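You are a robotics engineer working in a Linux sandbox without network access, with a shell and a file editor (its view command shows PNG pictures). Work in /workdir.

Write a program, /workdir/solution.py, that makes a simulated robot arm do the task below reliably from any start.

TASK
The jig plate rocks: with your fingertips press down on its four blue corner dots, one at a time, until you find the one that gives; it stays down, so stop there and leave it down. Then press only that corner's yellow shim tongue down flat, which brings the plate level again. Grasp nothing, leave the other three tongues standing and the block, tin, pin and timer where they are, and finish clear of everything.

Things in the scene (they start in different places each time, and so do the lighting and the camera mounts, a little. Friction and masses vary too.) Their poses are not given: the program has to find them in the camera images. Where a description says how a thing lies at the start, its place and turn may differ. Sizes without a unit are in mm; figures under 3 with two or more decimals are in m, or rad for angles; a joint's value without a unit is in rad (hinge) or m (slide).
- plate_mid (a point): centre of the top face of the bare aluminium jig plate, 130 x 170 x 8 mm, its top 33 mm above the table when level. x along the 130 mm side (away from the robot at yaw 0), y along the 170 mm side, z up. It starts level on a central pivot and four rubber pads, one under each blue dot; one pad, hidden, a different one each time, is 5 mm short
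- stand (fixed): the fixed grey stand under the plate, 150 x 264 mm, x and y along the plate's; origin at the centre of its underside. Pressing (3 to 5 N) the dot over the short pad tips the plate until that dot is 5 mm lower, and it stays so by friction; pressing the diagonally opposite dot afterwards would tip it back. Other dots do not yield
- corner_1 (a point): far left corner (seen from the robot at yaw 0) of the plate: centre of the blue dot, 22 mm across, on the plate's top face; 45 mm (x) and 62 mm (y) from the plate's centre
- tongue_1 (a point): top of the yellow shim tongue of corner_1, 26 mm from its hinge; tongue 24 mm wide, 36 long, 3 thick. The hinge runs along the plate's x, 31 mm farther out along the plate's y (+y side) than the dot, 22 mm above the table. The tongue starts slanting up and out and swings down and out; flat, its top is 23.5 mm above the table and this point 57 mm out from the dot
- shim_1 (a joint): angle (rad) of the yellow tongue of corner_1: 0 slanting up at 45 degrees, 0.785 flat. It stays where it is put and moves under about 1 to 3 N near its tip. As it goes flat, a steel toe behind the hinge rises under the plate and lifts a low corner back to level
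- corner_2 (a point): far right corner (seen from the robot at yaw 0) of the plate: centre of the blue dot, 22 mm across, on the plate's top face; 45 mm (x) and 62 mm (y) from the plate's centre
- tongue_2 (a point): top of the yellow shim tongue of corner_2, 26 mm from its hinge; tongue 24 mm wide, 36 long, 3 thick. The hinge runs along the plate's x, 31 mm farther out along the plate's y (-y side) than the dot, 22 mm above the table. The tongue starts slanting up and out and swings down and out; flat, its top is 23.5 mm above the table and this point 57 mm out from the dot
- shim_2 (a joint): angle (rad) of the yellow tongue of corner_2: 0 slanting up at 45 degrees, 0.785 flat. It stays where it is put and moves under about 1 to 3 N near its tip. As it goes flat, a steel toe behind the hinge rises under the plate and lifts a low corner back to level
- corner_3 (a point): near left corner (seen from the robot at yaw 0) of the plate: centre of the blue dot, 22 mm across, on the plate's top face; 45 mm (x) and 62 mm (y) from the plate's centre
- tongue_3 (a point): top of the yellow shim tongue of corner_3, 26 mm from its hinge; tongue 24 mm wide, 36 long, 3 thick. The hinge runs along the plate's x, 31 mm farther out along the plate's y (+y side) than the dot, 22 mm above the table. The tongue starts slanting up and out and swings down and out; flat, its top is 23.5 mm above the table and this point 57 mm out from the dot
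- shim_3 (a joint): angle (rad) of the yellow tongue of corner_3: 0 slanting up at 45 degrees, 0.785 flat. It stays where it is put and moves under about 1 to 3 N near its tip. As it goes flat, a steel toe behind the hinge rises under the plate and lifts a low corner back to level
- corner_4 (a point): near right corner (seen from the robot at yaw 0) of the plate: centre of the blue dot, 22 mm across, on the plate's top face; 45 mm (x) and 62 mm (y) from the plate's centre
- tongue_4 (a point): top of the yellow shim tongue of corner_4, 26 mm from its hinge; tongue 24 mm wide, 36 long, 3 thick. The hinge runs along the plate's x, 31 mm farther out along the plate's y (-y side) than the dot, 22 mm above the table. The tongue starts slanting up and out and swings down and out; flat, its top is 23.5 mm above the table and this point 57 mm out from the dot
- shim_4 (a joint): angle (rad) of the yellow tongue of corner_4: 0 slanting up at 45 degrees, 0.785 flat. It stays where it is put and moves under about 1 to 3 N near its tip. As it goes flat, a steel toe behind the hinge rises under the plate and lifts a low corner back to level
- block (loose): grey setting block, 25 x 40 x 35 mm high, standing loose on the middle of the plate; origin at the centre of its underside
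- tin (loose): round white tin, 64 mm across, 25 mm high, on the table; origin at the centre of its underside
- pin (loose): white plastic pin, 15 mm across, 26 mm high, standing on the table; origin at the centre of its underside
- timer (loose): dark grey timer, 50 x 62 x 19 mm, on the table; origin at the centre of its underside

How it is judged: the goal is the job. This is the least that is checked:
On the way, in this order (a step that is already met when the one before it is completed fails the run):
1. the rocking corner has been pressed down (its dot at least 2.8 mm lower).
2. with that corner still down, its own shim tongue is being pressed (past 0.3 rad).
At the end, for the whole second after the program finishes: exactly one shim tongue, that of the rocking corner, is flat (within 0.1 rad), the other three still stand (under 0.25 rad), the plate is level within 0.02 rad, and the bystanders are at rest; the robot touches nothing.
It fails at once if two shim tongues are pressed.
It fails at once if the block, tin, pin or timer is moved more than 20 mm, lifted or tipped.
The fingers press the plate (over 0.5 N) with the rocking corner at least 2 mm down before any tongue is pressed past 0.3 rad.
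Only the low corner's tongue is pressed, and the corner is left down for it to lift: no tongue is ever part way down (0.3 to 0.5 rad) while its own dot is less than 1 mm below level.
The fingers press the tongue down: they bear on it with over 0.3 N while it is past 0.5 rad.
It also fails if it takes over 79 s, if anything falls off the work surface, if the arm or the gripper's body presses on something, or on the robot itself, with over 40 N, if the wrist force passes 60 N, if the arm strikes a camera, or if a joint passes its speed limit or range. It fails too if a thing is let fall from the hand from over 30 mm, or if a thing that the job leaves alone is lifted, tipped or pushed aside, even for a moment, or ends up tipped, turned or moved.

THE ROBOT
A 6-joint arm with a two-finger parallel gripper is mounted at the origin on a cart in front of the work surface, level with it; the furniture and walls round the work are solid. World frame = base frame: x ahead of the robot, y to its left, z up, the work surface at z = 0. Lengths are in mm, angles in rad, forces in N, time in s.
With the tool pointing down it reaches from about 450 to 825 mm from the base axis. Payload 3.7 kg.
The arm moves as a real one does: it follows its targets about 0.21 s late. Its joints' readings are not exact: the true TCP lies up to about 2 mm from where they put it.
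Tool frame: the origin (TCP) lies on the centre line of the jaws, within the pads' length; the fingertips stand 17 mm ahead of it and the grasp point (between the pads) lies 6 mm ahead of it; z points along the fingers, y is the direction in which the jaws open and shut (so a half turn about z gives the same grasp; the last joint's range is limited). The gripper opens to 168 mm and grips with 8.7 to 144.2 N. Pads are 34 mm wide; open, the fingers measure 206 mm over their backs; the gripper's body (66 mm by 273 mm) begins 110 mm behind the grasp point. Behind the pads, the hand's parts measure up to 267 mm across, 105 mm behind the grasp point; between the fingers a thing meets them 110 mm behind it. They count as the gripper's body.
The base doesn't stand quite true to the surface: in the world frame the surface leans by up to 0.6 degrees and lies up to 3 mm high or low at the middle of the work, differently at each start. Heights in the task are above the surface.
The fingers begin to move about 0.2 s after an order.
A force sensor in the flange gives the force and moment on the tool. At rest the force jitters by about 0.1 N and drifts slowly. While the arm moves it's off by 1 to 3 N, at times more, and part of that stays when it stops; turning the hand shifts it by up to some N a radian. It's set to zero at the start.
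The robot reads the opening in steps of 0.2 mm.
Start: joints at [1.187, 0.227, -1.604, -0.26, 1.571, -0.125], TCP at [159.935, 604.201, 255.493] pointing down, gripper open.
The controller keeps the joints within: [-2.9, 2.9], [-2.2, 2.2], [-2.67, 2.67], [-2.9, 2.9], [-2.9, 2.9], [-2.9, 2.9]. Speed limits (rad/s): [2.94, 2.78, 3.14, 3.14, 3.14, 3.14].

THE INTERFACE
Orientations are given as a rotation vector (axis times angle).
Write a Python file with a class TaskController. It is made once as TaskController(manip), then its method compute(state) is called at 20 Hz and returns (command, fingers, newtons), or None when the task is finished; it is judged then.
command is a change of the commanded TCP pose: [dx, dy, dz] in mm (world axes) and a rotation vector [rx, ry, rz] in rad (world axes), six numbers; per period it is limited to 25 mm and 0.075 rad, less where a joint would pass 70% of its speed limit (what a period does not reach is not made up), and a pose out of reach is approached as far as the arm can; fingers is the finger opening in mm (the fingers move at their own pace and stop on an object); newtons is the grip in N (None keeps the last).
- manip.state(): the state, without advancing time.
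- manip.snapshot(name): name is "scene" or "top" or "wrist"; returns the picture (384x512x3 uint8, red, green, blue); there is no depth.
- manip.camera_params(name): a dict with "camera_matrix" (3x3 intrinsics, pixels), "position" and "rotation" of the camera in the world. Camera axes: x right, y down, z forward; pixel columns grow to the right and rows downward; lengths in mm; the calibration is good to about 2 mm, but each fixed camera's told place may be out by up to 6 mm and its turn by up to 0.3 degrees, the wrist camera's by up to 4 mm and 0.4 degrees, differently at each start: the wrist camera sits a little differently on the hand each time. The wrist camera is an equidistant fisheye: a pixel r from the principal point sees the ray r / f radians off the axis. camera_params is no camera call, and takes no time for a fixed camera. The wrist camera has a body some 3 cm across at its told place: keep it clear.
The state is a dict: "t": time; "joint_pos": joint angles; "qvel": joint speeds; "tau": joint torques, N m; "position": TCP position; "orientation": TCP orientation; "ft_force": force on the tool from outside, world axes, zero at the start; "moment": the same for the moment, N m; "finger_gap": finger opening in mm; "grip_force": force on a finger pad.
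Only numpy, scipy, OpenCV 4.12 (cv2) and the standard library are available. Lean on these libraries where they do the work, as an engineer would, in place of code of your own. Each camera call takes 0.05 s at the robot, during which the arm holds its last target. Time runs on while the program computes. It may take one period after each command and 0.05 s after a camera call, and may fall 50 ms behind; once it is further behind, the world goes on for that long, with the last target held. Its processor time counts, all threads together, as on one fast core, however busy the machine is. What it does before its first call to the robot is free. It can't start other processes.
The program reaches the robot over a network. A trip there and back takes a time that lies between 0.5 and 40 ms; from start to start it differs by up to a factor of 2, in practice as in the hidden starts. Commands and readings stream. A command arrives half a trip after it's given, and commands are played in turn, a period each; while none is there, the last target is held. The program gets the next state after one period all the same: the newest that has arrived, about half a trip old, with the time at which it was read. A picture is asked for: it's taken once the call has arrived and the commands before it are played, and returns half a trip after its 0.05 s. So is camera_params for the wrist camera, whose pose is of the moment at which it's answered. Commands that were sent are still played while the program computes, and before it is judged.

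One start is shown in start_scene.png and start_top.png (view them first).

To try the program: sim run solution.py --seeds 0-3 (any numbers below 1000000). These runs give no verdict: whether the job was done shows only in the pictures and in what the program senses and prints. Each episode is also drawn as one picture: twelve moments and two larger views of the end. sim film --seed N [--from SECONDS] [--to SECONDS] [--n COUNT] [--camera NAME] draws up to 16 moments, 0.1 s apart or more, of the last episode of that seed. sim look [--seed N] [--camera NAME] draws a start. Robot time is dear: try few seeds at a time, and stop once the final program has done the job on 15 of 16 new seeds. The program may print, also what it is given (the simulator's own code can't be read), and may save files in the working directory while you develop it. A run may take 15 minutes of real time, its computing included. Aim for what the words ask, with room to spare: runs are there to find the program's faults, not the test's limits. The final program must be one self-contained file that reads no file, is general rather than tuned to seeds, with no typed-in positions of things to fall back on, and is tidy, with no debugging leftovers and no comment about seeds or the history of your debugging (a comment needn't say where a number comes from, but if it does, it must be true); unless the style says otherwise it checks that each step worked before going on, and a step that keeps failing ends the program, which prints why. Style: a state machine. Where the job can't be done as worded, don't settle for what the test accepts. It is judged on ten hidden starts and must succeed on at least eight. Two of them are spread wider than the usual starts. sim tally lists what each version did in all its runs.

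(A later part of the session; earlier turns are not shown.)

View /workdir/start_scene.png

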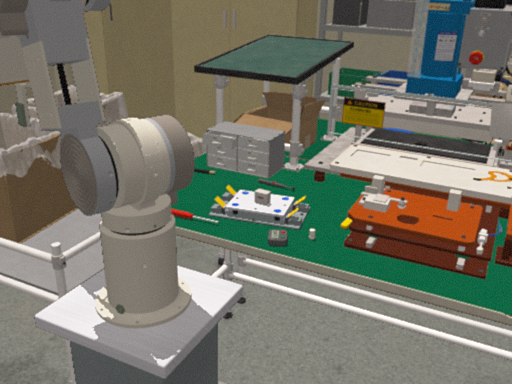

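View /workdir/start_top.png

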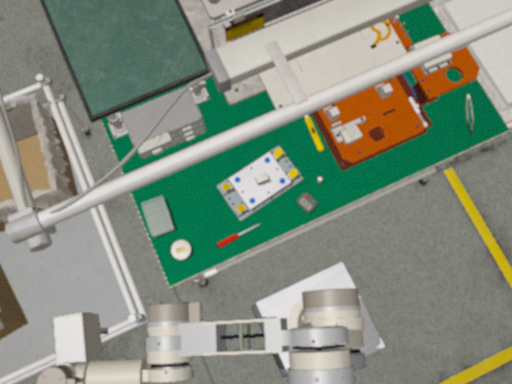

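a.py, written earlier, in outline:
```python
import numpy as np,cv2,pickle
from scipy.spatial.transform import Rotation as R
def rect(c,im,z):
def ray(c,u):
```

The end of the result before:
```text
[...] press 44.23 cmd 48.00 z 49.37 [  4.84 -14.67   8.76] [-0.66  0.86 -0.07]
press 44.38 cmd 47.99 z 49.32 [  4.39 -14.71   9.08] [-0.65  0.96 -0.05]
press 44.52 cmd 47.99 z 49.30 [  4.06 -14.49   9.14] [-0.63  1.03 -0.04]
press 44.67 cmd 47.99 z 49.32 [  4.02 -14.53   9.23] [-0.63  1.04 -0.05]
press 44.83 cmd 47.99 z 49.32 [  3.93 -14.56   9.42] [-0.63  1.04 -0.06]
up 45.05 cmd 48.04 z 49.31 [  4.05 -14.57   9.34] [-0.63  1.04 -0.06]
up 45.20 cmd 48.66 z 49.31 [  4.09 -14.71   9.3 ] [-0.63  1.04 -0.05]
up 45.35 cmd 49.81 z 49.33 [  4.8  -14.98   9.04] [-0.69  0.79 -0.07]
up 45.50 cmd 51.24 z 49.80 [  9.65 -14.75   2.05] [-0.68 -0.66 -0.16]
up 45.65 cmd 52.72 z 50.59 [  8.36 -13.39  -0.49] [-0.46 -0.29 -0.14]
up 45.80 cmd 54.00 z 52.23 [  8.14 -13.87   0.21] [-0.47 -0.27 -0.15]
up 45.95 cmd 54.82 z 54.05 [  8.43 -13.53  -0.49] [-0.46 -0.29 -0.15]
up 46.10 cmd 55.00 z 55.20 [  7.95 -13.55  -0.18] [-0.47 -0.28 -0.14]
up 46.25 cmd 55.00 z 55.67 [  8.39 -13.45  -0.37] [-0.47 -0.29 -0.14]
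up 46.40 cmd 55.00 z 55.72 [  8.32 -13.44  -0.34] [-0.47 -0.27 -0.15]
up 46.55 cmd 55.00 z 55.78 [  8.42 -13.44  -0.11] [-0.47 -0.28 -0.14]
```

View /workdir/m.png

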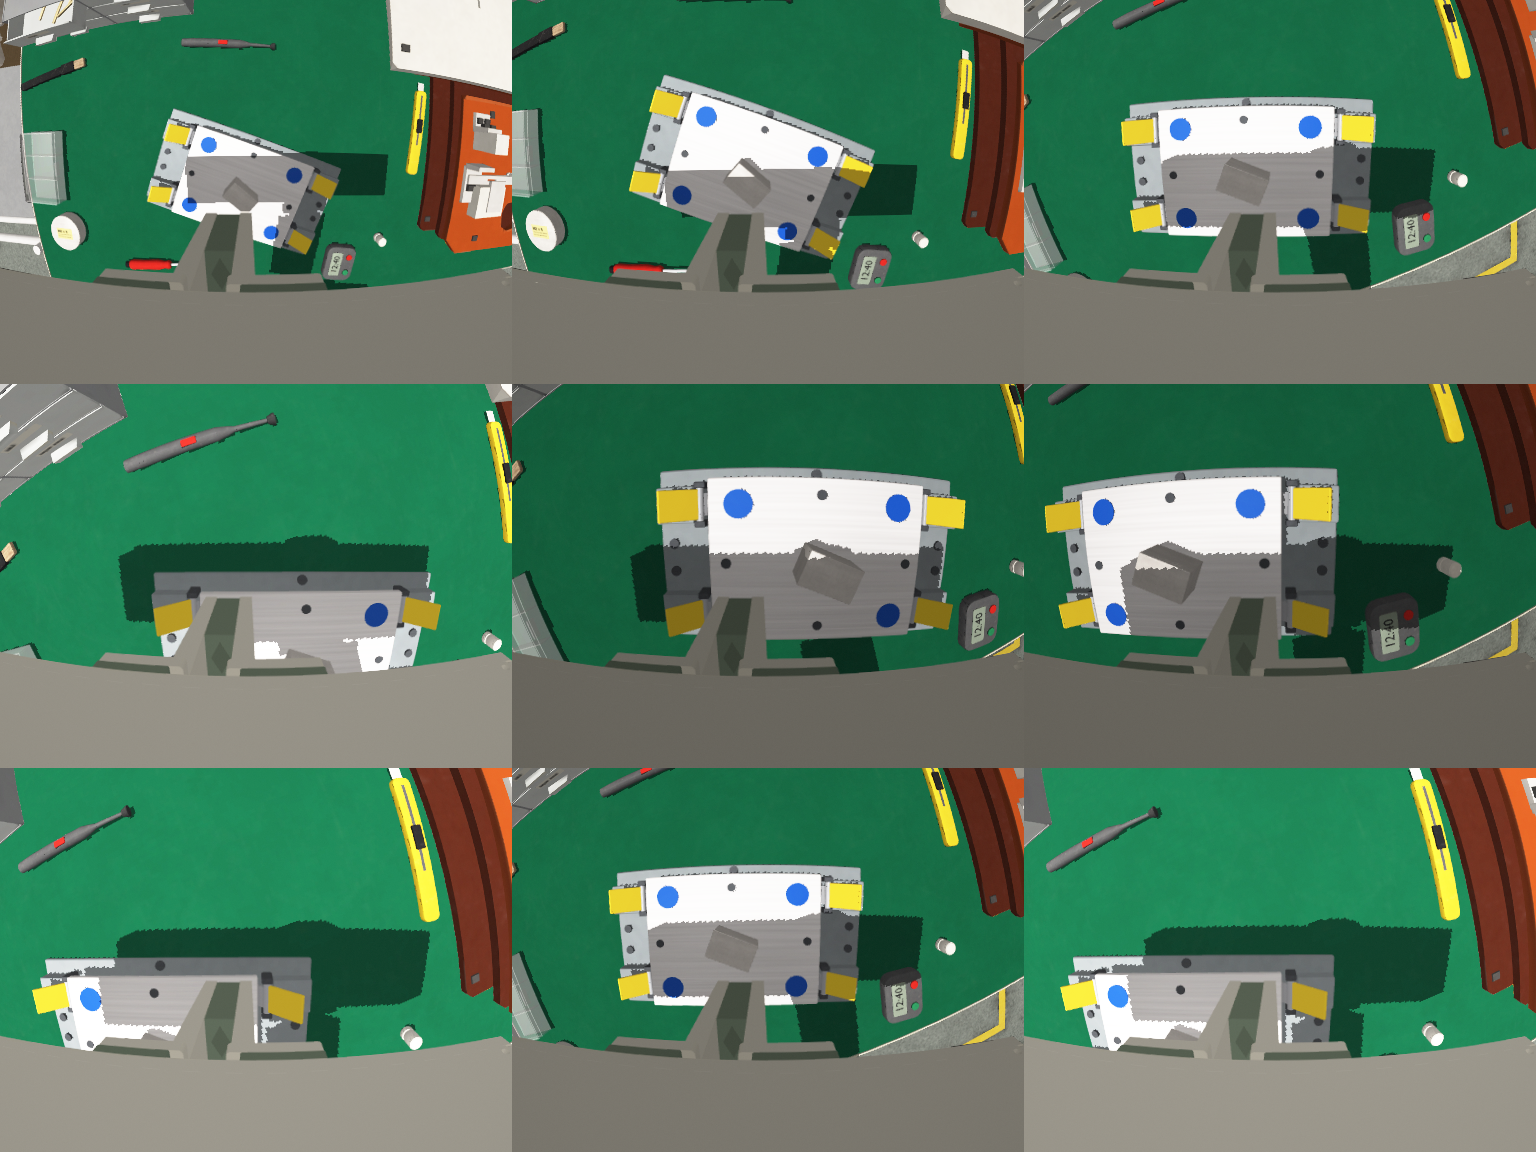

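```bash
cd /workdir; for s in $(seq 100 147); do f=$(sim look --seed $s --camera top | awk '{print $2}'); mv $f d/top_$s.png; done
cat > c.py <<'E'
import pickle,numpy as np,cv2
from scipy.spatial.transform import Rotation as R
D=pickle.load(open('d/p0.pkl','rb')); c,ref=D['top']; ref=ref[...,::-1].copy()
Rc=R.from_rotvec(c['rotation']).as_matrix()
X,Y=np.meshgrid(np.arange(850,300,-3.),np.arange(400,-350,-3.),indexing='ij')
P=(np.stack([X,Y,X*0+33],-1)-c['position'])@Rc@c['camera_matrix'].T
sift=cv2.SIFT_create(); k0,d0=sift.detectAndCompute(ref,None); out=[]; reg=[]
for s in range(100,148):
    im=cv2.imread(f'd/top_{s}.png'); k,d=sift.detectAndCompute(im,None)
    m=[a for a,b in cv2.BFMatcher().knnMatch(d,d0,2) if a.distance<.7*b.distance]
    A,_=cv2.estimateAffinePartial2D(np.float32([k[a.queryIdx].pt for a in m]),np.float32([k0[a.trainIdx].pt for a in m]),ransacReprojThreshold=2)
    w=cv2.warpAffine(im,A,(512,384)); reg.append(w[...,::-1].copy())
    out.append(cv2.remap(w,(P[...,0]/P[...,2]).astype('f4'),(P[...,1]/P[...,2]).astype('f4'),cv2.INTER_CUBIC))
pickle.dump(reg,open('d/reg.pkl','wb'))
cv2.imwrite('m.png',np.vstack([np.hstack(out[i*8:i*8+8]) for i in range(6)]))
L,Pc=pickle.load(open('d/p1.pkl','rb'))
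a=cv2.resize(Pc[10][1][60:280,200:440,::-1],None,fx=4,fy=4,interpolation=cv2.INTER_CUBIC)
b=cv2.resize(D['scene'][1][110:220,190:310,::-1],None,fx=8,fy=8,interpolation=cv2.INTER_CUBIC)
cv2.imwrite('m2.png',np.hstack([a,b]))
E
python3 c.py
```

View /workdir/m.png

View /workdir/m2.png

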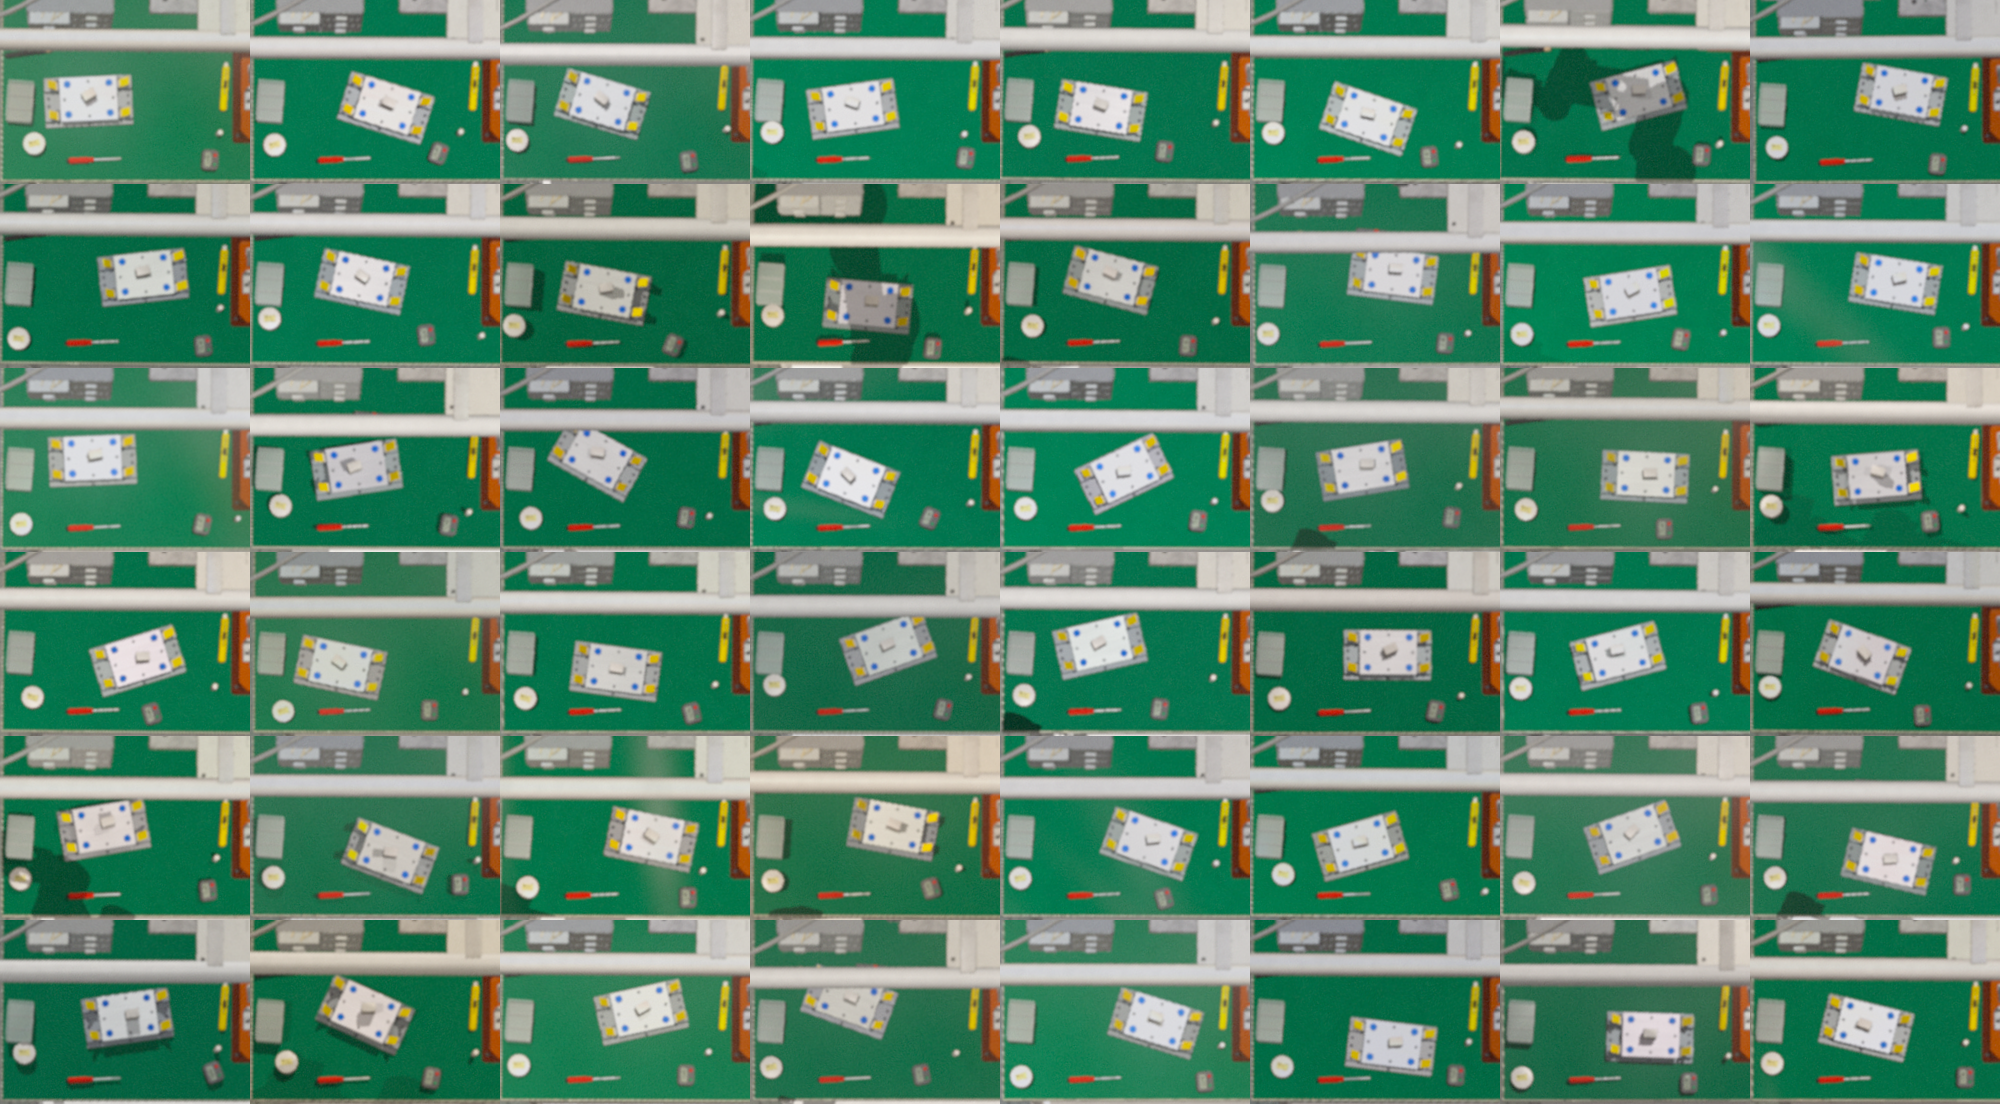

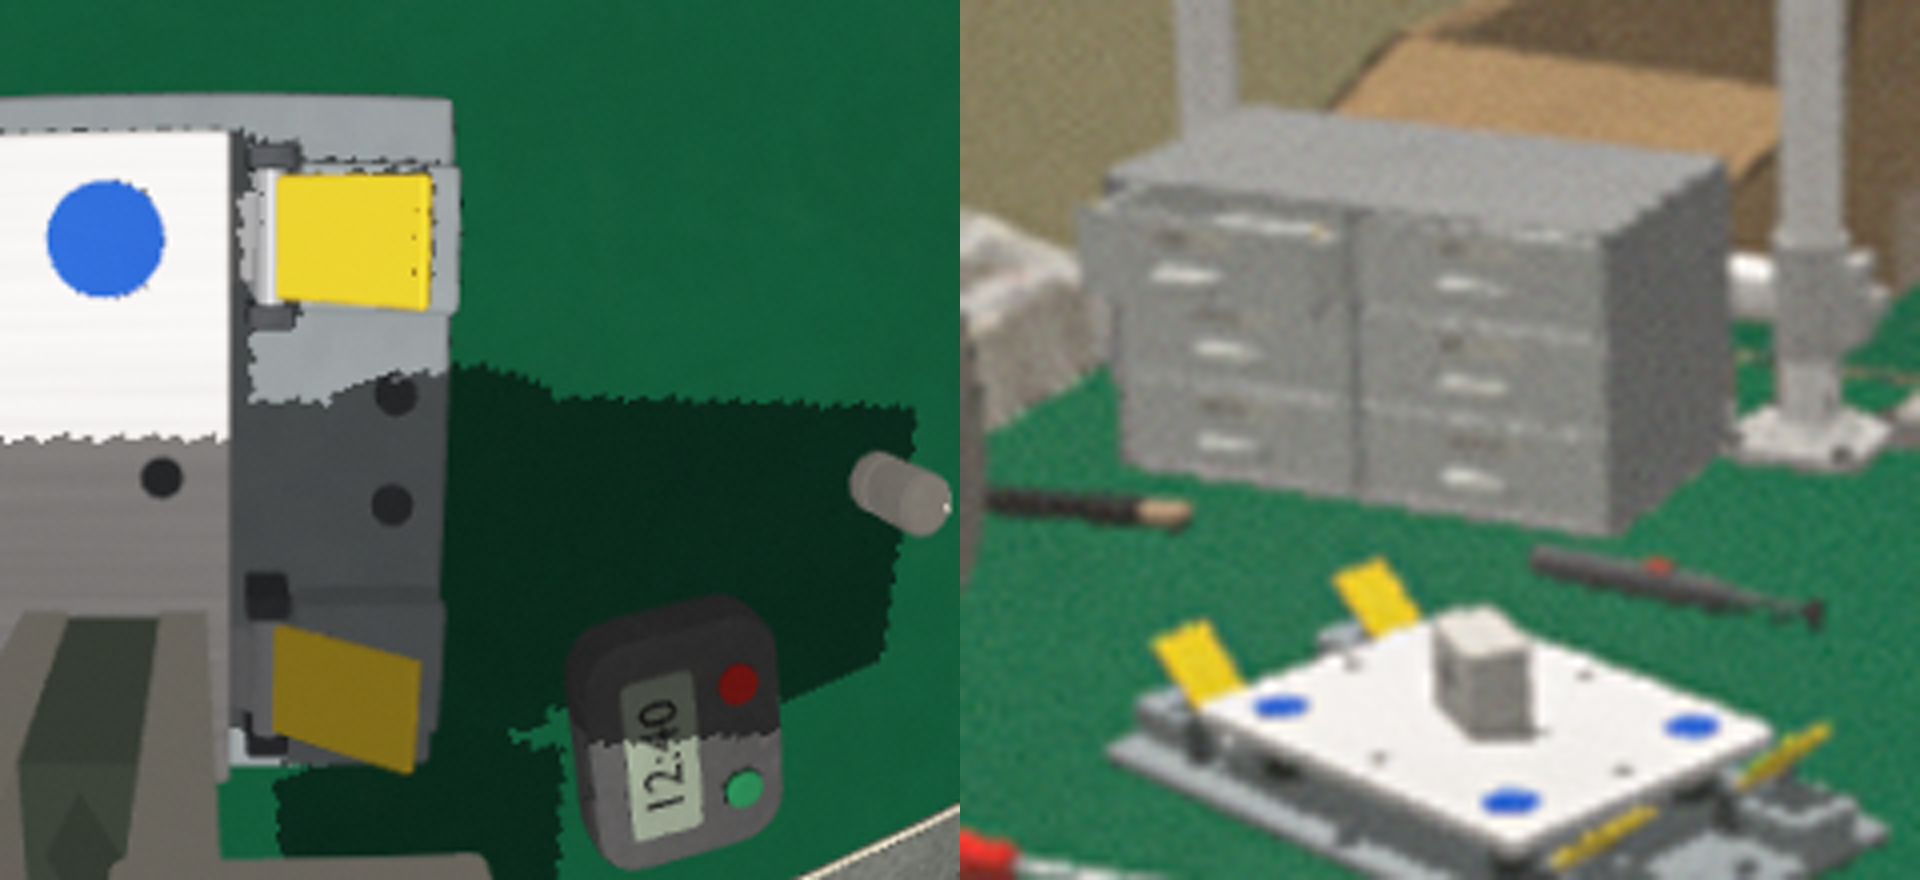

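```bash
cd /workdir; cat > solution.py <<'E'
"""Find the rocking corner of the jig plate by touch, then level it with its shim.

The shut fingertips are the only tool. The states, in their usual order:

    FIND_JIG      rough pose of the plate from a fixed camera
    MEASURE_JIG   exact pose from the wrist camera
    PRESS_DOT     press one blue dot and feel whether it gives (once per dot)
    CHECK_TILT    see that this corner has stayed down
    PRESS_TONGUE  swing this corner's tongue down until it stops, flat
    CHECK_LEVEL   from well above the jig, see that the plate is level again

A state is a generator: it yields one command per period and returns the next
state. A step that keeps failing raises Failure, which leads to GIVE_UP.
Units: mm, rad, N, s.
"""
from collections import Counter
from enum import Enum, auto
from itertools import permutations

import cv2
import numpy as np
from scipy.ndimage import median_filter
from scipy.optimize import least_squares
from scipy.spatial.transform import Rotation

# The jig, in the plate's frame. Corners are listed in the order of pressing.
CORNER_NAMES = ("near left", "near right", "far right", "far left")
DOTS = np.array([[-45.0, 62, 0], [-45, -62, 0], [45, -62, 0], [45, 62, 0]])
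DOT_RADIUS = 11.0
PLATE_HEIGHT = 33.0
STAND_HALF = (75.0, 132.0)
HINGE_Y = 93.0
TONGUE_LENGTH = 36.0
TONGUE_SLANT = np.pi / 4
TONGUE_FLAT = -9.5          # top of a flat tongue, relative to the plate's top
PAD_SHORTFALL = 5.0

# The hand. Half sizes are along the tool's x and y.
TIP_AHEAD = 17.0
TIP_HALF = np.array([17.0, 18.0])
BODY_HALF = np.array([33.0, 137.0])
BODY_MAX_X = 735.0          # the body keeps short of the furniture at the back
GRIP = 30.0

# Motion. Heights are those of the fingertips above the plate's top.
PERIOD = 0.05
LAG = 0.25
TRAVEL_SPEED = 300.0
TURN_SPEED = 0.7
LOWER_SPEED = 90.0
SWING_SPEED = 9.0
CREEP_SPEED = 1.5
CRUISE_HEIGHT = 150.0
VIEW_HEIGHT = 70.0
VIEW_BACK = 60.0            # the fingers stand this far back, hiding no dot
CLEAR_HEIGHT = 55.0
SEEN_MARGIN = 8.0           # doubt about a height that has only been seen
FELT_MARGIN = 2.5           # doubt about it once the plate has been touched
HINGE_CLEARANCE = 10.0      # from the hinge's axis to the side of the fingertips
TIME_LIMIT = 75.0

# Touch.
TOUCH_FORCE = 1.5
FIRM_FORCE = 12.0
RETRY_EXTRA_FORCE = 5.0
FORCE_GAIN = 0.17           # mm/s of feed for each N still lacking
BUMP_FORCE = 12.0

# Checks.
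GIVE_TRAVEL = 1.5
MIN_DROP = 3.5
FLAT_TOLERANCE = 2.0
LEVEL_TOLERANCE = 0.015
MAX_TRIES = 3

UP = np.array([0.0, 0.0, 1.0])


class State(Enum):
    FIND_JIG = auto()
    MEASURE_JIG = auto()
    PRESS_DOT = auto()
    CHECK_TILT = auto()
    PRESS_TONGUE = auto()
    CHECK_LEVEL = auto()
    GIVE_UP = auto()
    DONE = auto()


class Failure(Exception):
    """The job cannot go on; the message says why."""


def about_z(yaw):
    return Rotation.from_rotvec(yaw * UP)


def pointing_down(yaw):
    return about_z(yaw) * Rotation.from_rotvec([np.pi, 0, 0])


class Plate:
    """Pose of the level plate: the centre of its top face, and its yaw."""

    def __init__(self, centre, yaw):
        self.centre = np.array(centre, float)
        self.yaw = (yaw + np.pi / 2) % np.pi - np.pi / 2    # alike after a half turn
        self.axes = about_z(self.yaw).as_matrix()

    def to_world(self, points):
        return self.centre + np.asarray(points) @ self.axes.T


class View:
    """One picture, with the geometry of the camera that took it."""

    def __init__(self, manip, name):
        self.image = manip.snapshot(name).astype(np.float32)
        params = manip.camera_params(name)
        matrix = np.asarray(params["camera_matrix"], float)
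        self.focal, self.principal = matrix.diagonal()[:2], matrix[:2, 2]
        self.position = np.asarray(params["position"], float)
        self.axes = Rotation.from_rotvec(params["rotation"]).as_matrix()
        self.fisheye = name == "wrist"

    def project(self, points):
        local = (points - self.position) @ self.axes
        flat = local[:, :2] / local[:, 2:]
        if self.fisheye:
            radius = np.linalg.norm(flat, axis=1, keepdims=True) + 1e-12
            flat = flat * np.arctan(radius) / radius
        return flat * self.focal + self.principal

    def onto_plane(self, pixels, height):
        flat = (pixels - self.principal) / self.focal
        if self.fisheye:
            angle = np.linalg.norm(flat, axis=1, keepdims=True) + 1e-12
            flat = flat * np.tan(angle) / angle
        rays = np.column_stack([flat, np.ones(len(flat))]) @ self.axes.T
        return self.position + rays * (height - self.position[2]) / rays[:, 2:]

    def blue_dots(self):
        """Centres, in pixels, of the blue blobs that have about a dot's size."""
        red, green, blue = cv2.split(self.image)
        blueness = (blue - np.maximum(red, green)) / (blue + 20)    # alike in shadow
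        _, _, stats, centres = cv2.connectedComponentsWithStats(
            (blueness > 0.2).astype(np.uint8))
        found = []
        for area, centre in zip(stats[1:, cv2.CC_STAT_AREA], centres[1:]):
            if area < 5:
                continue
            origin, right, below = self.onto_plane(
                centre + [[0, 0], [1, 0], [0, 1]], PLATE_HEIGHT)
            pixel_area = np.linalg.norm(np.cross(right - origin, below - origin))
            if 0.25 < area * pixel_area / (np.pi * DOT_RADIUS ** 2) < 1.8:
                found.append(centre)
        return np.reshape(found, (-1, 2))

    def grey_share(self, points):
        """Share of the world points that look colourless, as bare metal does."""
        size = np.array(self.image.shape[1::-1])
        cols, rows = np.clip(np.rint(self.project(points)), 0, size - 1).astype(int).T
        colours = self.image[rows, cols]
        return np.mean(np.ptp(colours, axis=1) < 0.3 * colours.max(axis=1))


def find_plate(view):
    """Rough pose of the plate from two or more of its dots, or None."""
    seen = view.onto_plane(view.blue_dots(), PLATE_HEIGHT)
    footprint = np.array([[x * STAND_HALF[0], y * STAND_HALF[1], 0]
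                          for x in np.linspace(-0.8, 0.8, 5)
                          for y in np.linspace(-0.9, 0.9, 9)])
    best, best_score = None, 0.0
    for first, second in permutations(seen, 2):
        span = second - first
        for side in DOTS[1:] - DOTS[0]:
            if abs(np.linalg.norm(span) - np.linalg.norm(side)) > 12:
                continue
            yaw = np.arctan2(span[1], span[0]) - np.arctan2(side[1], side[0])
            middle = about_z(yaw).apply(DOTS[0] + side / 2)
            plate = Plate((first + second) / 2 - middle, yaw)
            gaps = np.linalg.norm(plate.to_world(DOTS)[:, None] - seen, axis=2)
            grey = view.grey_share(plate.to_world(footprint))
            score = np.sum(gaps.min(axis=1) < 12) + grey
            if grey > 0.6 and score > best_score:
                best, best_score = plate, score
    return best


def measure_plate(view, guess):
    """Fit all four dots. Returns the Plate and the slope of its face (rise per
    mm along its x and y), or None if a dot is missing or the fit is poor."""
    seen = view.blue_dots()
    if len(seen) < len(DOTS):
        return None
    expected = view.project(guess.to_world(DOTS))
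    pixels = seen[np.linalg.norm(expected[:, None] - seen, axis=2).argmin(axis=1)]

    def misfit(pose):
        slope_x, slope_y = pose[4:] if len(pose) > 4 else (0, 0)
        turn = about_z(pose[3]) * Rotation.from_rotvec([slope_y, -slope_x, 0])
        return (view.project(pose[:3] + turn.apply(DOTS)) - pixels).ravel()

    level = least_squares(misfit, [*guess.centre, guess.yaw], method="lm")
    tilted = least_squares(misfit, [*level.x, 0, 0], method="lm")
    if np.abs(tilted.fun).max() > 1.0:
        return None
    return Plate(level.x[:3], level.x[3]), tilted.x[4:]


def hand_yaw(point, plate_yaw):
    """The yaw nearest the plate's at which the hand's body clears the furniture."""
    for yaw in np.linspace(plate_yaw, 0, 21):
        if point[0] + BODY_HALF @ np.abs([np.cos(yaw), np.sin(yaw)]) <= BODY_MAX_X:
            break
    return yaw


class Arm:
    """Motions of the fingertips, as generators of commands."""

    def __init__(self, reading):
        self.reading = reading
        self.target = self.tip
        self.turn = Rotation.from_rotvec(reading["orientation"])
        self.force_zero = reading["ft_force"][2]

    @property
    def tip(self):
        return np.asarray(self.reading["position"], float) - TIP_AHEAD * UP

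    @property
    def load(self):
        """Upward force on the fingertips."""
        return self.reading["ft_force"][2] - self.force_zero

    def command(self, target, turn):
        change = np.r_[target - self.target, (turn * self.turn.inv()).as_rotvec()]
        self.target, self.turn = np.array(target, float), turn
        return change

    def hold(self, seconds):
        for _ in range(round(seconds / PERIOD)):
            yield np.zeros(6)

    def move(self, goal, yaw=None, speed=TRAVEL_SPEED, guarded=True):
        """Move smoothly to goal, curving round the base rather than towards it."""
        start, start_turn = self.target, self.turn
        swing = np.zeros(3)
        if yaw is not None:
            swing = (pointing_down(yaw) * start_turn.inv()).as_rotvec()
        distance = np.linalg.norm(goal - start)
        seconds = max(1.5 * distance / speed, 1.5 * np.linalg.norm(swing) / TURN_SPEED,
                      0.07 * np.sqrt(distance), PERIOD)
        radii = np.hypot(*start[:2]), np.hypot(*goal[:2])
        for time in np.linspace(0, 1, int(np.ceil(seconds / PERIOD)) + 1)[1:]:
            if guarded and self.load > BUMP_FORCE:
                raise Failure("the hand ran into something")
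            share = time * time * (3 - 2 * time)
            point = start + share * (goal - start)
            point[:2] *= np.interp(share, [0, 1], radii) / np.hypot(*point[:2])
            yield self.command(point, Rotation.from_rotvec(share * swing) * start_turn)

    def arrive(self, goal, yaw=None, speed=TRAVEL_SPEED):
        """Move to goal, come to rest and check that the arm is there."""
        for _ in range(MAX_TRIES):
            yield from self.move(goal, yaw, speed)
            yield from self.hold(0.5)
            if np.linalg.norm(self.tip - goal) < 3.0:
                return
            self.target = self.tip
            self.turn = Rotation.from_rotvec(self.reading["orientation"])
        raise Failure(f"the arm cannot reach {np.round(goal)}")

    def rise(self, height):
        """Lift straight up, out of any contact."""
        goal = np.r_[self.target[:2], max(height, self.target[2])]
        yield from self.move(goal, guarded=False)

    def zero_force(self):
        samples = []
        for command in self.hold(0.2):
            yield command
            samples.append(self.reading["ft_force"][2])
        self.force_zero = np.mean(samples)

    def press(self, path, creep_below, floor, force):
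        """Feed down along path(height) until something holds against force.

        Contacts are stiff and the arm lags, so the feed is slow wherever a hard
        stop may come, and eases off with the load expected one lag ahead.
        Returns the heights of the first touch and of the stop, or None if the
        floor is reached first.
        """
        yield from self.zero_force()
        heights, loads = [self.tip[2]] * 3, [0.0] * 3
        while min(loads[-2:]) < force:
            height = self.target[2]
            if height < floor:
                return None
            coming = loads[-1] + max(loads[-1] - loads[-3], 0) * LAG / (2 * PERIOD)
            speed = np.clip(FORCE_GAIN * (force + 3 - coming), 0, CREEP_SPEED)
            if coming < 0.7 * force:
                speed = max(speed, min(SWING_SPEED, 4 * (height - creep_below)))
            yield self.command(path(height - speed * PERIOD), self.turn)
            heights.append(self.tip[2])
            loads.append(self.load)
        touched = median_filter(loads, 5, mode="nearest") > TOUCH_FORCE
        return heights[np.argmax(touched)], heights[-1]


class TaskController:
    def __init__(self, manip):
        self.manip = manip
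        self.arm = Arm(manip.state())
        self.plate = None
        self.view_pose = None       # where the wrist camera's pictures are taken from
        self.level_slope = None     # how the level plate's slope looks from there
        self.felt = {}              # corner -> height of its dot at the first touch
        self.corner = 0
        self.gave = False
        self.tries = Counter()
        self.handlers = {
            State.FIND_JIG: self.find_jig,
            State.MEASURE_JIG: self.measure_jig,
            State.PRESS_DOT: self.press_dot,
            State.CHECK_TILT: self.check_tilt,
            State.PRESS_TONGUE: self.press_tongue,
            State.CHECK_LEVEL: self.check_level,
            State.GIVE_UP: self.give_up,
        }
        self.enter(State.FIND_JIG)

    def compute(self, state):
        self.arm.reading = state
        while self.state is not State.DONE:
            try:
                if state["t"] > TIME_LIMIT and self.state is not State.GIVE_UP:
                    raise Failure("out of time")
                return next(self.steps), 0.0, GRIP
            except StopIteration as finished:
                self.enter(finished.value)
            except Failure as failure:
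                self.report(f"giving up: {failure}")
                self.enter(State.GIVE_UP)
        return None

    def enter(self, state):
        self.state = state
        if state is not State.DONE:
            self.steps = self.handlers[state]()

    def report(self, text):
        print(f"{self.arm.reading['t']:5.1f} s {self.state.name}: {text}")

    def retry(self, state, why):
        """Count a failed try at state and go back to it, unless it keeps failing."""
        self.tries[state] += 1
        if self.tries[state] >= MAX_TRIES:
            raise Failure(why)
        self.report(f"{why}; trying again")
        return state

    def press_force(self, state):
        return FIRM_FORCE + RETRY_EXTRA_FORCE * self.tries[state]

    def dot_height(self):
        """Level height of the present corner's dot, and how far off that may be."""
        if not self.felt:
            return self.plate.centre[2], SEEN_MARGIN
        latest = list(self.felt.values())[-1]
        return self.felt.get(self.corner, latest), FELT_MARGIN

    def lower_to(self, point, yaw):
        """Cross above the block and the tongues, then come straight down to point."""
        above = np.r_[point[:2], self.plate.centre[2] + CLEAR_HEIGHT]
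        yield from self.arm.move(above, yaw)
        yield from self.arm.arrive(point, yaw, LOWER_SPEED)

    def lift_clear(self):
        yield from self.arm.rise(self.plate.centre[2] + CLEAR_HEIGHT)

    def see_slope(self):
        """Go back to the viewing pose and measure the plate's slope from level."""
        yield from self.arm.arrive(*self.view_pose)
        for _ in range(MAX_TRIES):
            measured = measure_plate(View(self.manip, "wrist"), self.plate)
            if measured is not None:
                return measured[1] - self.level_slope
            yield from self.arm.hold(0.2)
        raise Failure("the wrist camera no longer sees the four dots")

    def find_jig(self):
        for camera in ("top", "scene"):
            self.plate = find_plate(View(self.manip, camera))
            if self.plate is not None:
                break
        else:
            yield from self.arm.hold(0.2)
            return self.retry(State.FIND_JIG, "no fixed camera sees the plate")
        self.report(f"{camera} camera sees the plate at {np.round(self.plate.centre[:2])}")
        yield from self.arm.move(self.plate.to_world([-VIEW_BACK, 0, CRUISE_HEIGHT]),
                                 self.plate.yaw)
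        return State.MEASURE_JIG

    def measure_jig(self):
        rough = self.plate
        self.view_pose = rough.to_world([-VIEW_BACK, 0, VIEW_HEIGHT]), rough.yaw
        yield from self.arm.arrive(*self.view_pose)
        if self.arm.reading["finger_gap"] > 3:
            return self.retry(State.MEASURE_JIG, "the fingers are not shut")
        view = View(self.manip, "wrist")
        self.plate = find_plate(view) or rough
        measured = measure_plate(view, self.plate)
        if measured is None:
            return self.retry(State.MEASURE_JIG, "the wrist camera misses a dot")
        self.plate, self.level_slope = measured
        if np.linalg.norm((self.plate.centre - rough.centre)[:2]) > 25:
            return self.retry(State.MEASURE_JIG, "the plate is not central in the picture")
        self.report(f"plate at {np.round(self.plate.centre, 1)}, yaw {self.plate.yaw:.3f}")
        return State.PRESS_DOT

    def press_dot(self):
        name = CORNER_NAMES[self.corner]
        dot = self.plate.to_world(DOTS[self.corner])
        height, margin = self.dot_height()

        def path(z):
            return np.r_[dot[:2], z]

        yield from self.lower_to(path(height + margin), hand_yaw(dot, self.plate.yaw))
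        contact = yield from self.arm.press(
            path, height + margin, height - margin - PAD_SHORTFALL - 2,
            self.press_force(State.PRESS_DOT))
        yield from self.lift_clear()
        if contact is None:
            raise Failure(f"felt no plate under the {name} dot")
        touch, stop = contact
        self.felt.setdefault(self.corner, touch)
        self.report(f"{name} dot, touched at {touch:.1f} mm, gave {touch - stop:.1f} mm")
        self.gave = self.gave or touch - stop > GIVE_TRAVEL
        if self.gave:
            return State.CHECK_TILT
        self.corner = (self.corner + 1) % len(DOTS)
        if self.corner == 0:
            return self.retry(State.PRESS_DOT, "none of the dots gives")
        return State.PRESS_DOT

    def check_tilt(self):
        slope = yield from self.see_slope()
        drop = -DOTS[self.corner, :2] @ slope
        self.report(f"{CORNER_NAMES[self.corner]} dot is {drop:.1f} mm down")
        if drop < MIN_DROP:
            return self.retry(State.PRESS_DOT, "the corner is not right down")
        return State.PRESS_TONGUE

    def press_tongue(self):
        x, side = DOTS[self.corner, 0], np.sign(DOTS[self.corner, 1])
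        flat = self.dot_height()[0] + TONGUE_FLAT
        end = self.plate.to_world([x, side * (HINGE_Y + TONGUE_LENGTH), 0])
        yaw = hand_yaw(end, self.plate.yaw)
        skew = yaw - self.plate.yaw
        # How far inside the tongue's end the fingertips' centre rides.
        inset = (TONGUE_LENGTH - HINGE_CLEARANCE - 2 * self.tries[State.PRESS_TONGUE]
                 - TIP_HALF @ np.abs([np.sin(skew), np.cos(skew)]))
        standing = TONGUE_LENGTH * np.sin(TONGUE_SLANT)

        def path(z):
            """Follow the arc of the tongue's end, so that it need not slide."""
            reach = np.sqrt(TONGUE_LENGTH ** 2 - np.clip(z - flat, 0, standing) ** 2)
            point = self.plate.to_world([x, side * (HINGE_Y + reach - inset), 0])
            return np.r_[point[:2], z]

        yield from self.lower_to(path(flat + standing + 4), yaw)
        contact = yield from self.arm.press(
            path, flat + FELT_MARGIN, flat - 2 * FELT_MARGIN,
            self.press_force(State.PRESS_TONGUE))
        yield from self.lift_clear()
        if contact is None:
            raise Failure("felt no tongue")
        left = contact[1] - flat
        self.report(f"tongue stopped {left:+.1f} mm from flat")
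        if left > FLAT_TOLERANCE:
            return self.retry(State.PRESS_TONGUE, "the tongue stops short of flat")
        return State.CHECK_LEVEL

    def check_level(self):
        tilt = np.linalg.norm((yield from self.see_slope()))
        if tilt > LEVEL_TOLERANCE:
            return self.retry(State.PRESS_TONGUE, f"the plate still leans {tilt:.3f} rad")
        self.report(f"plate level within {tilt:.3f} rad; done")
        return State.DONE

    def give_up(self):
        yield from self.arm.rise(PLATE_HEIGHT + VIEW_HEIGHT)
        yield from self.arm.hold(0.5)
        return State.DONE
E
cat > t.py <<'E'
import pickle,numpy as np,cv2,time
from solution import *
np.set_printoptions(precision=3,suppress=True)
class M:
    def __init__(s,c,i): s.c=c;s.i=i
    def snapshot(s,n): return s.i
    def camera_params(s,n): return s.c
D=pickle.load(open('d/p0.pkl','rb'))
for n in('top','scene'):
    v=View(M(*D[n]),n);p=find_plate(v); print(n,len(v.blue_dots()),p and (p.centre,p.yaw))
for i,im in enumerate(pickle.load(open('d/reg.pkl','rb'))):
    v=View(M(D['top'][0],im),'top');t=time.time();p=find_plate(v); print(100+i,len(v.blue_dots()),p and (p.centre[:2].round(),round(np.degrees(p.yaw))),round(time.time()-t,3))
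L,P=pickle.load(open('d/p1.pkl','rb'))
for i in (0,1,2,-1):
    v=View(M(*P[i][:2]),'wrist');p=find_plate(v);m=measure_plate(v,p); print(m and (m[0].centre,m[0].yaw,m[1]))
v=View(M(*D['scene']),'scene')
for bot,top in (((271,176),(270.2,139.3)),((210.5,167.5),(208.5,131.5))):
    b=v.onto_plane(np.array([bot]),0)[0]; hs=np.arange(80,200.); e=np.abs(v.project(b+hs[:,None]*UP)[:,1]-top[1]); print('drawer',b,hs[e.argmin()])
E
python3 t.py
```

```text
top 6 (array([511.746,  -0.481,  33.   ]), np.float64(-0.354443589766972))
scene 5 (array([516.428,   1.745,  33.   ]), np.float64(-0.3742234740851236))
100 5 (array([556., 136.]), 3) 0.016
101 6 (array([536., -10.]), -17) 0.021
102 5 (array([547.,  93.]), -17) 0.016
103 6 (array([532.,  92.]), 8) 0.015
104 6 (array([528.,  98.]), -10) 0.015
105 6 (array([502.,  44.]), -19) 0.014
106 5 (array([574., -17.]), 15) 0.016
107 6 (array([577., -54.]), -10) 0.017
108 6 (array([580., -31.]), 6) 0.017
109 6 (array([567.,  63.]), -12) 0.016
110 6 (array([531.,  87.]), -10) 0.015
111 5 (array([492.,  47.]), -6) 0.017
112 5 (array([572.,  68.]), -14) 0.013
113 5 (array([587., -31.]), -6) 0.02
114 6 (array([523.,   8.]), 8) 0.02
115 6 (array([561., -38.]), -9) 0.015
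116 5 (array([582., 123.]), 2) 0.014
117 5 (array([555.,  81.]), 9) 0.016
118 6 (array([585., 108.]), -29) 0.019
119 6 (array([524.,  98.]), -21) 0.016
120 6 (array([541.,  27.]), 26) 0.016
121 5 (array([554.,  62.]), 9) 0.016
122 5 (array([533., -37.]), -2) 0.017
123 6 (array([531.,  19.]), 5) 0.016
124 6 (array([533., -14.]), 17) 0.017
125 5 (array([512., 130.]), -12) 0.016
126 6 (array([501.,  52.]), -7) 0.016
127 5 (array([571., -16.]), 20) 0.019
128 6 (array([578., 101.]), 13) 0.017
129 5 (array([550., -14.]), 0) 0.013
130 6 (array([548.,  46.]), 14) 0.016
131 6 (array([544.,  63.]), -19) 0.014
132 5 (array([579.,  88.]), 9) 0.02
133 5 (array([499., -22.]), -21) 0.016
134 6 (array([549., -56.]), -11) 0.014
135 5 (array([581., -32.]), -10) 0.013
136 6 (array([537., -48.]), -18) 0.017
137 6 (array([529.,  68.]), 16) 0.014
138 5 (array([557.,   2.]), 20) 0.013
139 5 (array([481., -18.]), -13) 0.02
140 6 (array([565.,  17.]), 8) 0.018
141 6 (array([577.,  53.]), -24) 0.016
142 5 (array([584., -25.]), 13) 0.021
143 4 (array([615., 103.]), -20) 0.014
144 6 (array([550., -69.]), -17) 0.017
145 6 (array([479., -25.]), -7) 0.015
146 6 (array([506., -52.]), -2) 0.018
147 6 (array([535.,  50.]), -14) 0.016
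(array([505.128,   0.308,  38.086]), np.float64(-0.34832575092251417), array([-0.016,  0.016]))
(array([505.566,  -0.106,  38.443]), np.float64(-0.34893067212746853), array([-0.005,  0.017]))
(array([505.809,   0.437,  38.543]), np.float64(-0.34942298054134646), array([-0.007,  0.014]))
(array([506.167,   0.328,  39.826]), np.float64(-0.3459853882395516), array([-0.058,  0.048]))
drawer [784.309  74.972   0.   ] 132.0
drawer [785.182 318.419   0.   ] 135.0
```

```bash
cd /workdir; for s in 0 143 145; do sim run solution.py --seeds $s; done
```

```text
seed 0: ran (43.05 s)
  peaks (forces smoothed over 0.04 s; joint_speed as a share of its limit): {'wrist_N': 18.45, 'joint_speed': 0.22}
  printed:
      0.0 s FIND_JIG: top camera sees the plate at [512.  -1.]
      4.8 s MEASURE_JIG: plate at [505.7   0.6  38.1], yaw -0.349
     15.0 s PRESS_DOT: near left dot, touched at 36.6 mm, gave 0.1 mm
     21.1 s PRESS_DOT: near right dot, touched at 35.9 mm, gave 0.1 mm
     29.5 s PRESS_DOT: far right dot, touched at 35.7 mm, gave 3.4 mm
     30.8 s CHECK_TILT: far right dot is 4.1 mm down
     40.3 s PRESS_TONGUE: tongue stopped -0.7 mm from flat
     41.7 s CHECK_LEVEL: plate level within 0.005 rad; done
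seed 0 drawn, picture: /workdir/pics/film_4_0.png
1 run
seed 143: ran (27.07 s)
  peaks (forces smoothed over 0.04 s; joint_speed as a share of its limit): {'wrist_N': 15.45, 'joint_speed': 0.18}
  printed:
      0.0 s FIND_JIG: top camera sees the plate at [612. 106.]
      4.8 s MEASURE_JIG: plate at [610.  104.6  31.2], yaw -0.342
     14.4 s PRESS_DOT: near left dot, touched at 34.4 mm, gave 3.8 mm
     15.5 s CHECK_TILT: near left dot is 4.5 mm down
     24.4 s PRESS_TONGUE: tongue stopped +0.1 mm from flat
     25.7 s CHECK_LEVEL: plate level within 0.011 rad; done
seed 143 drawn, picture: /workdir/pics/film_5_143.png
1 run
seed 145: ran (41.75 s)
  peaks (forces smoothed over 0.04 s; joint_speed as a share of its limit): {'wrist_N': 21.14, 'joint_speed': 0.26}
  printed:
      0.0 s FIND_JIG: top camera sees the plate at [470. -17.]
      4.6 s MEASURE_JIG: plate at [473.3 -23.5  36. ], yaw -0.114
     15.9 s PRESS_DOT: near left dot, touched at 32.1 mm, gave 0.1 mm
     21.0 s PRESS_DOT: near right dot, touched at 32.6 mm, gave 0.1 mm
     28.9 s PRESS_DOT: far right dot, touched at 32.8 mm, gave 3.3 mm
     30.2 s CHECK_TILT: far right dot is 5.2 mm down
     38.9 s PRESS_TONGUE: tongue stopped +0.1 mm from flat
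     40.4 s CHECK_LEVEL: plate level within 0.013 rad; done
seed 145 drawn, picture: /workdir/pics/film_6_145.png
1 run
```

View /workdir/pics/film_6_145.png

```bash
cd /workdir; sim film --seed 143 --from 17 --to 25 --n 12 --camera wrist; sim film --seed 0 --from 33 --to 41 --n 12 --camera scene
```

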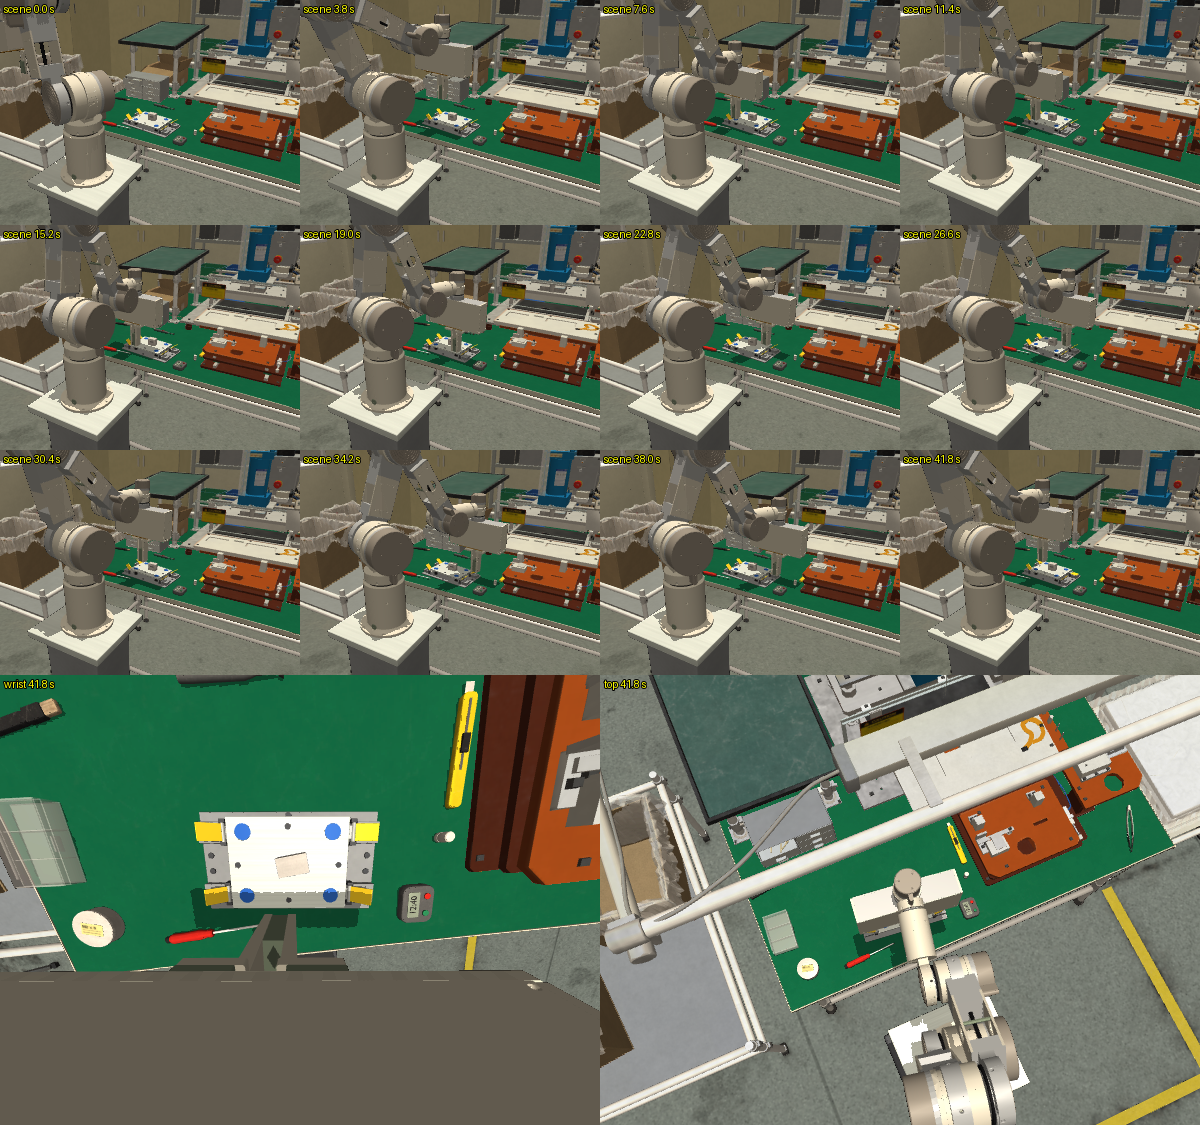

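```text
picture: /workdir/pics/part_0_143.png
picture: /workdir/pics/part_1_0.png
```

View /workdir/pics/part_0_143.png

View /workdir/pics/part_1_0.png

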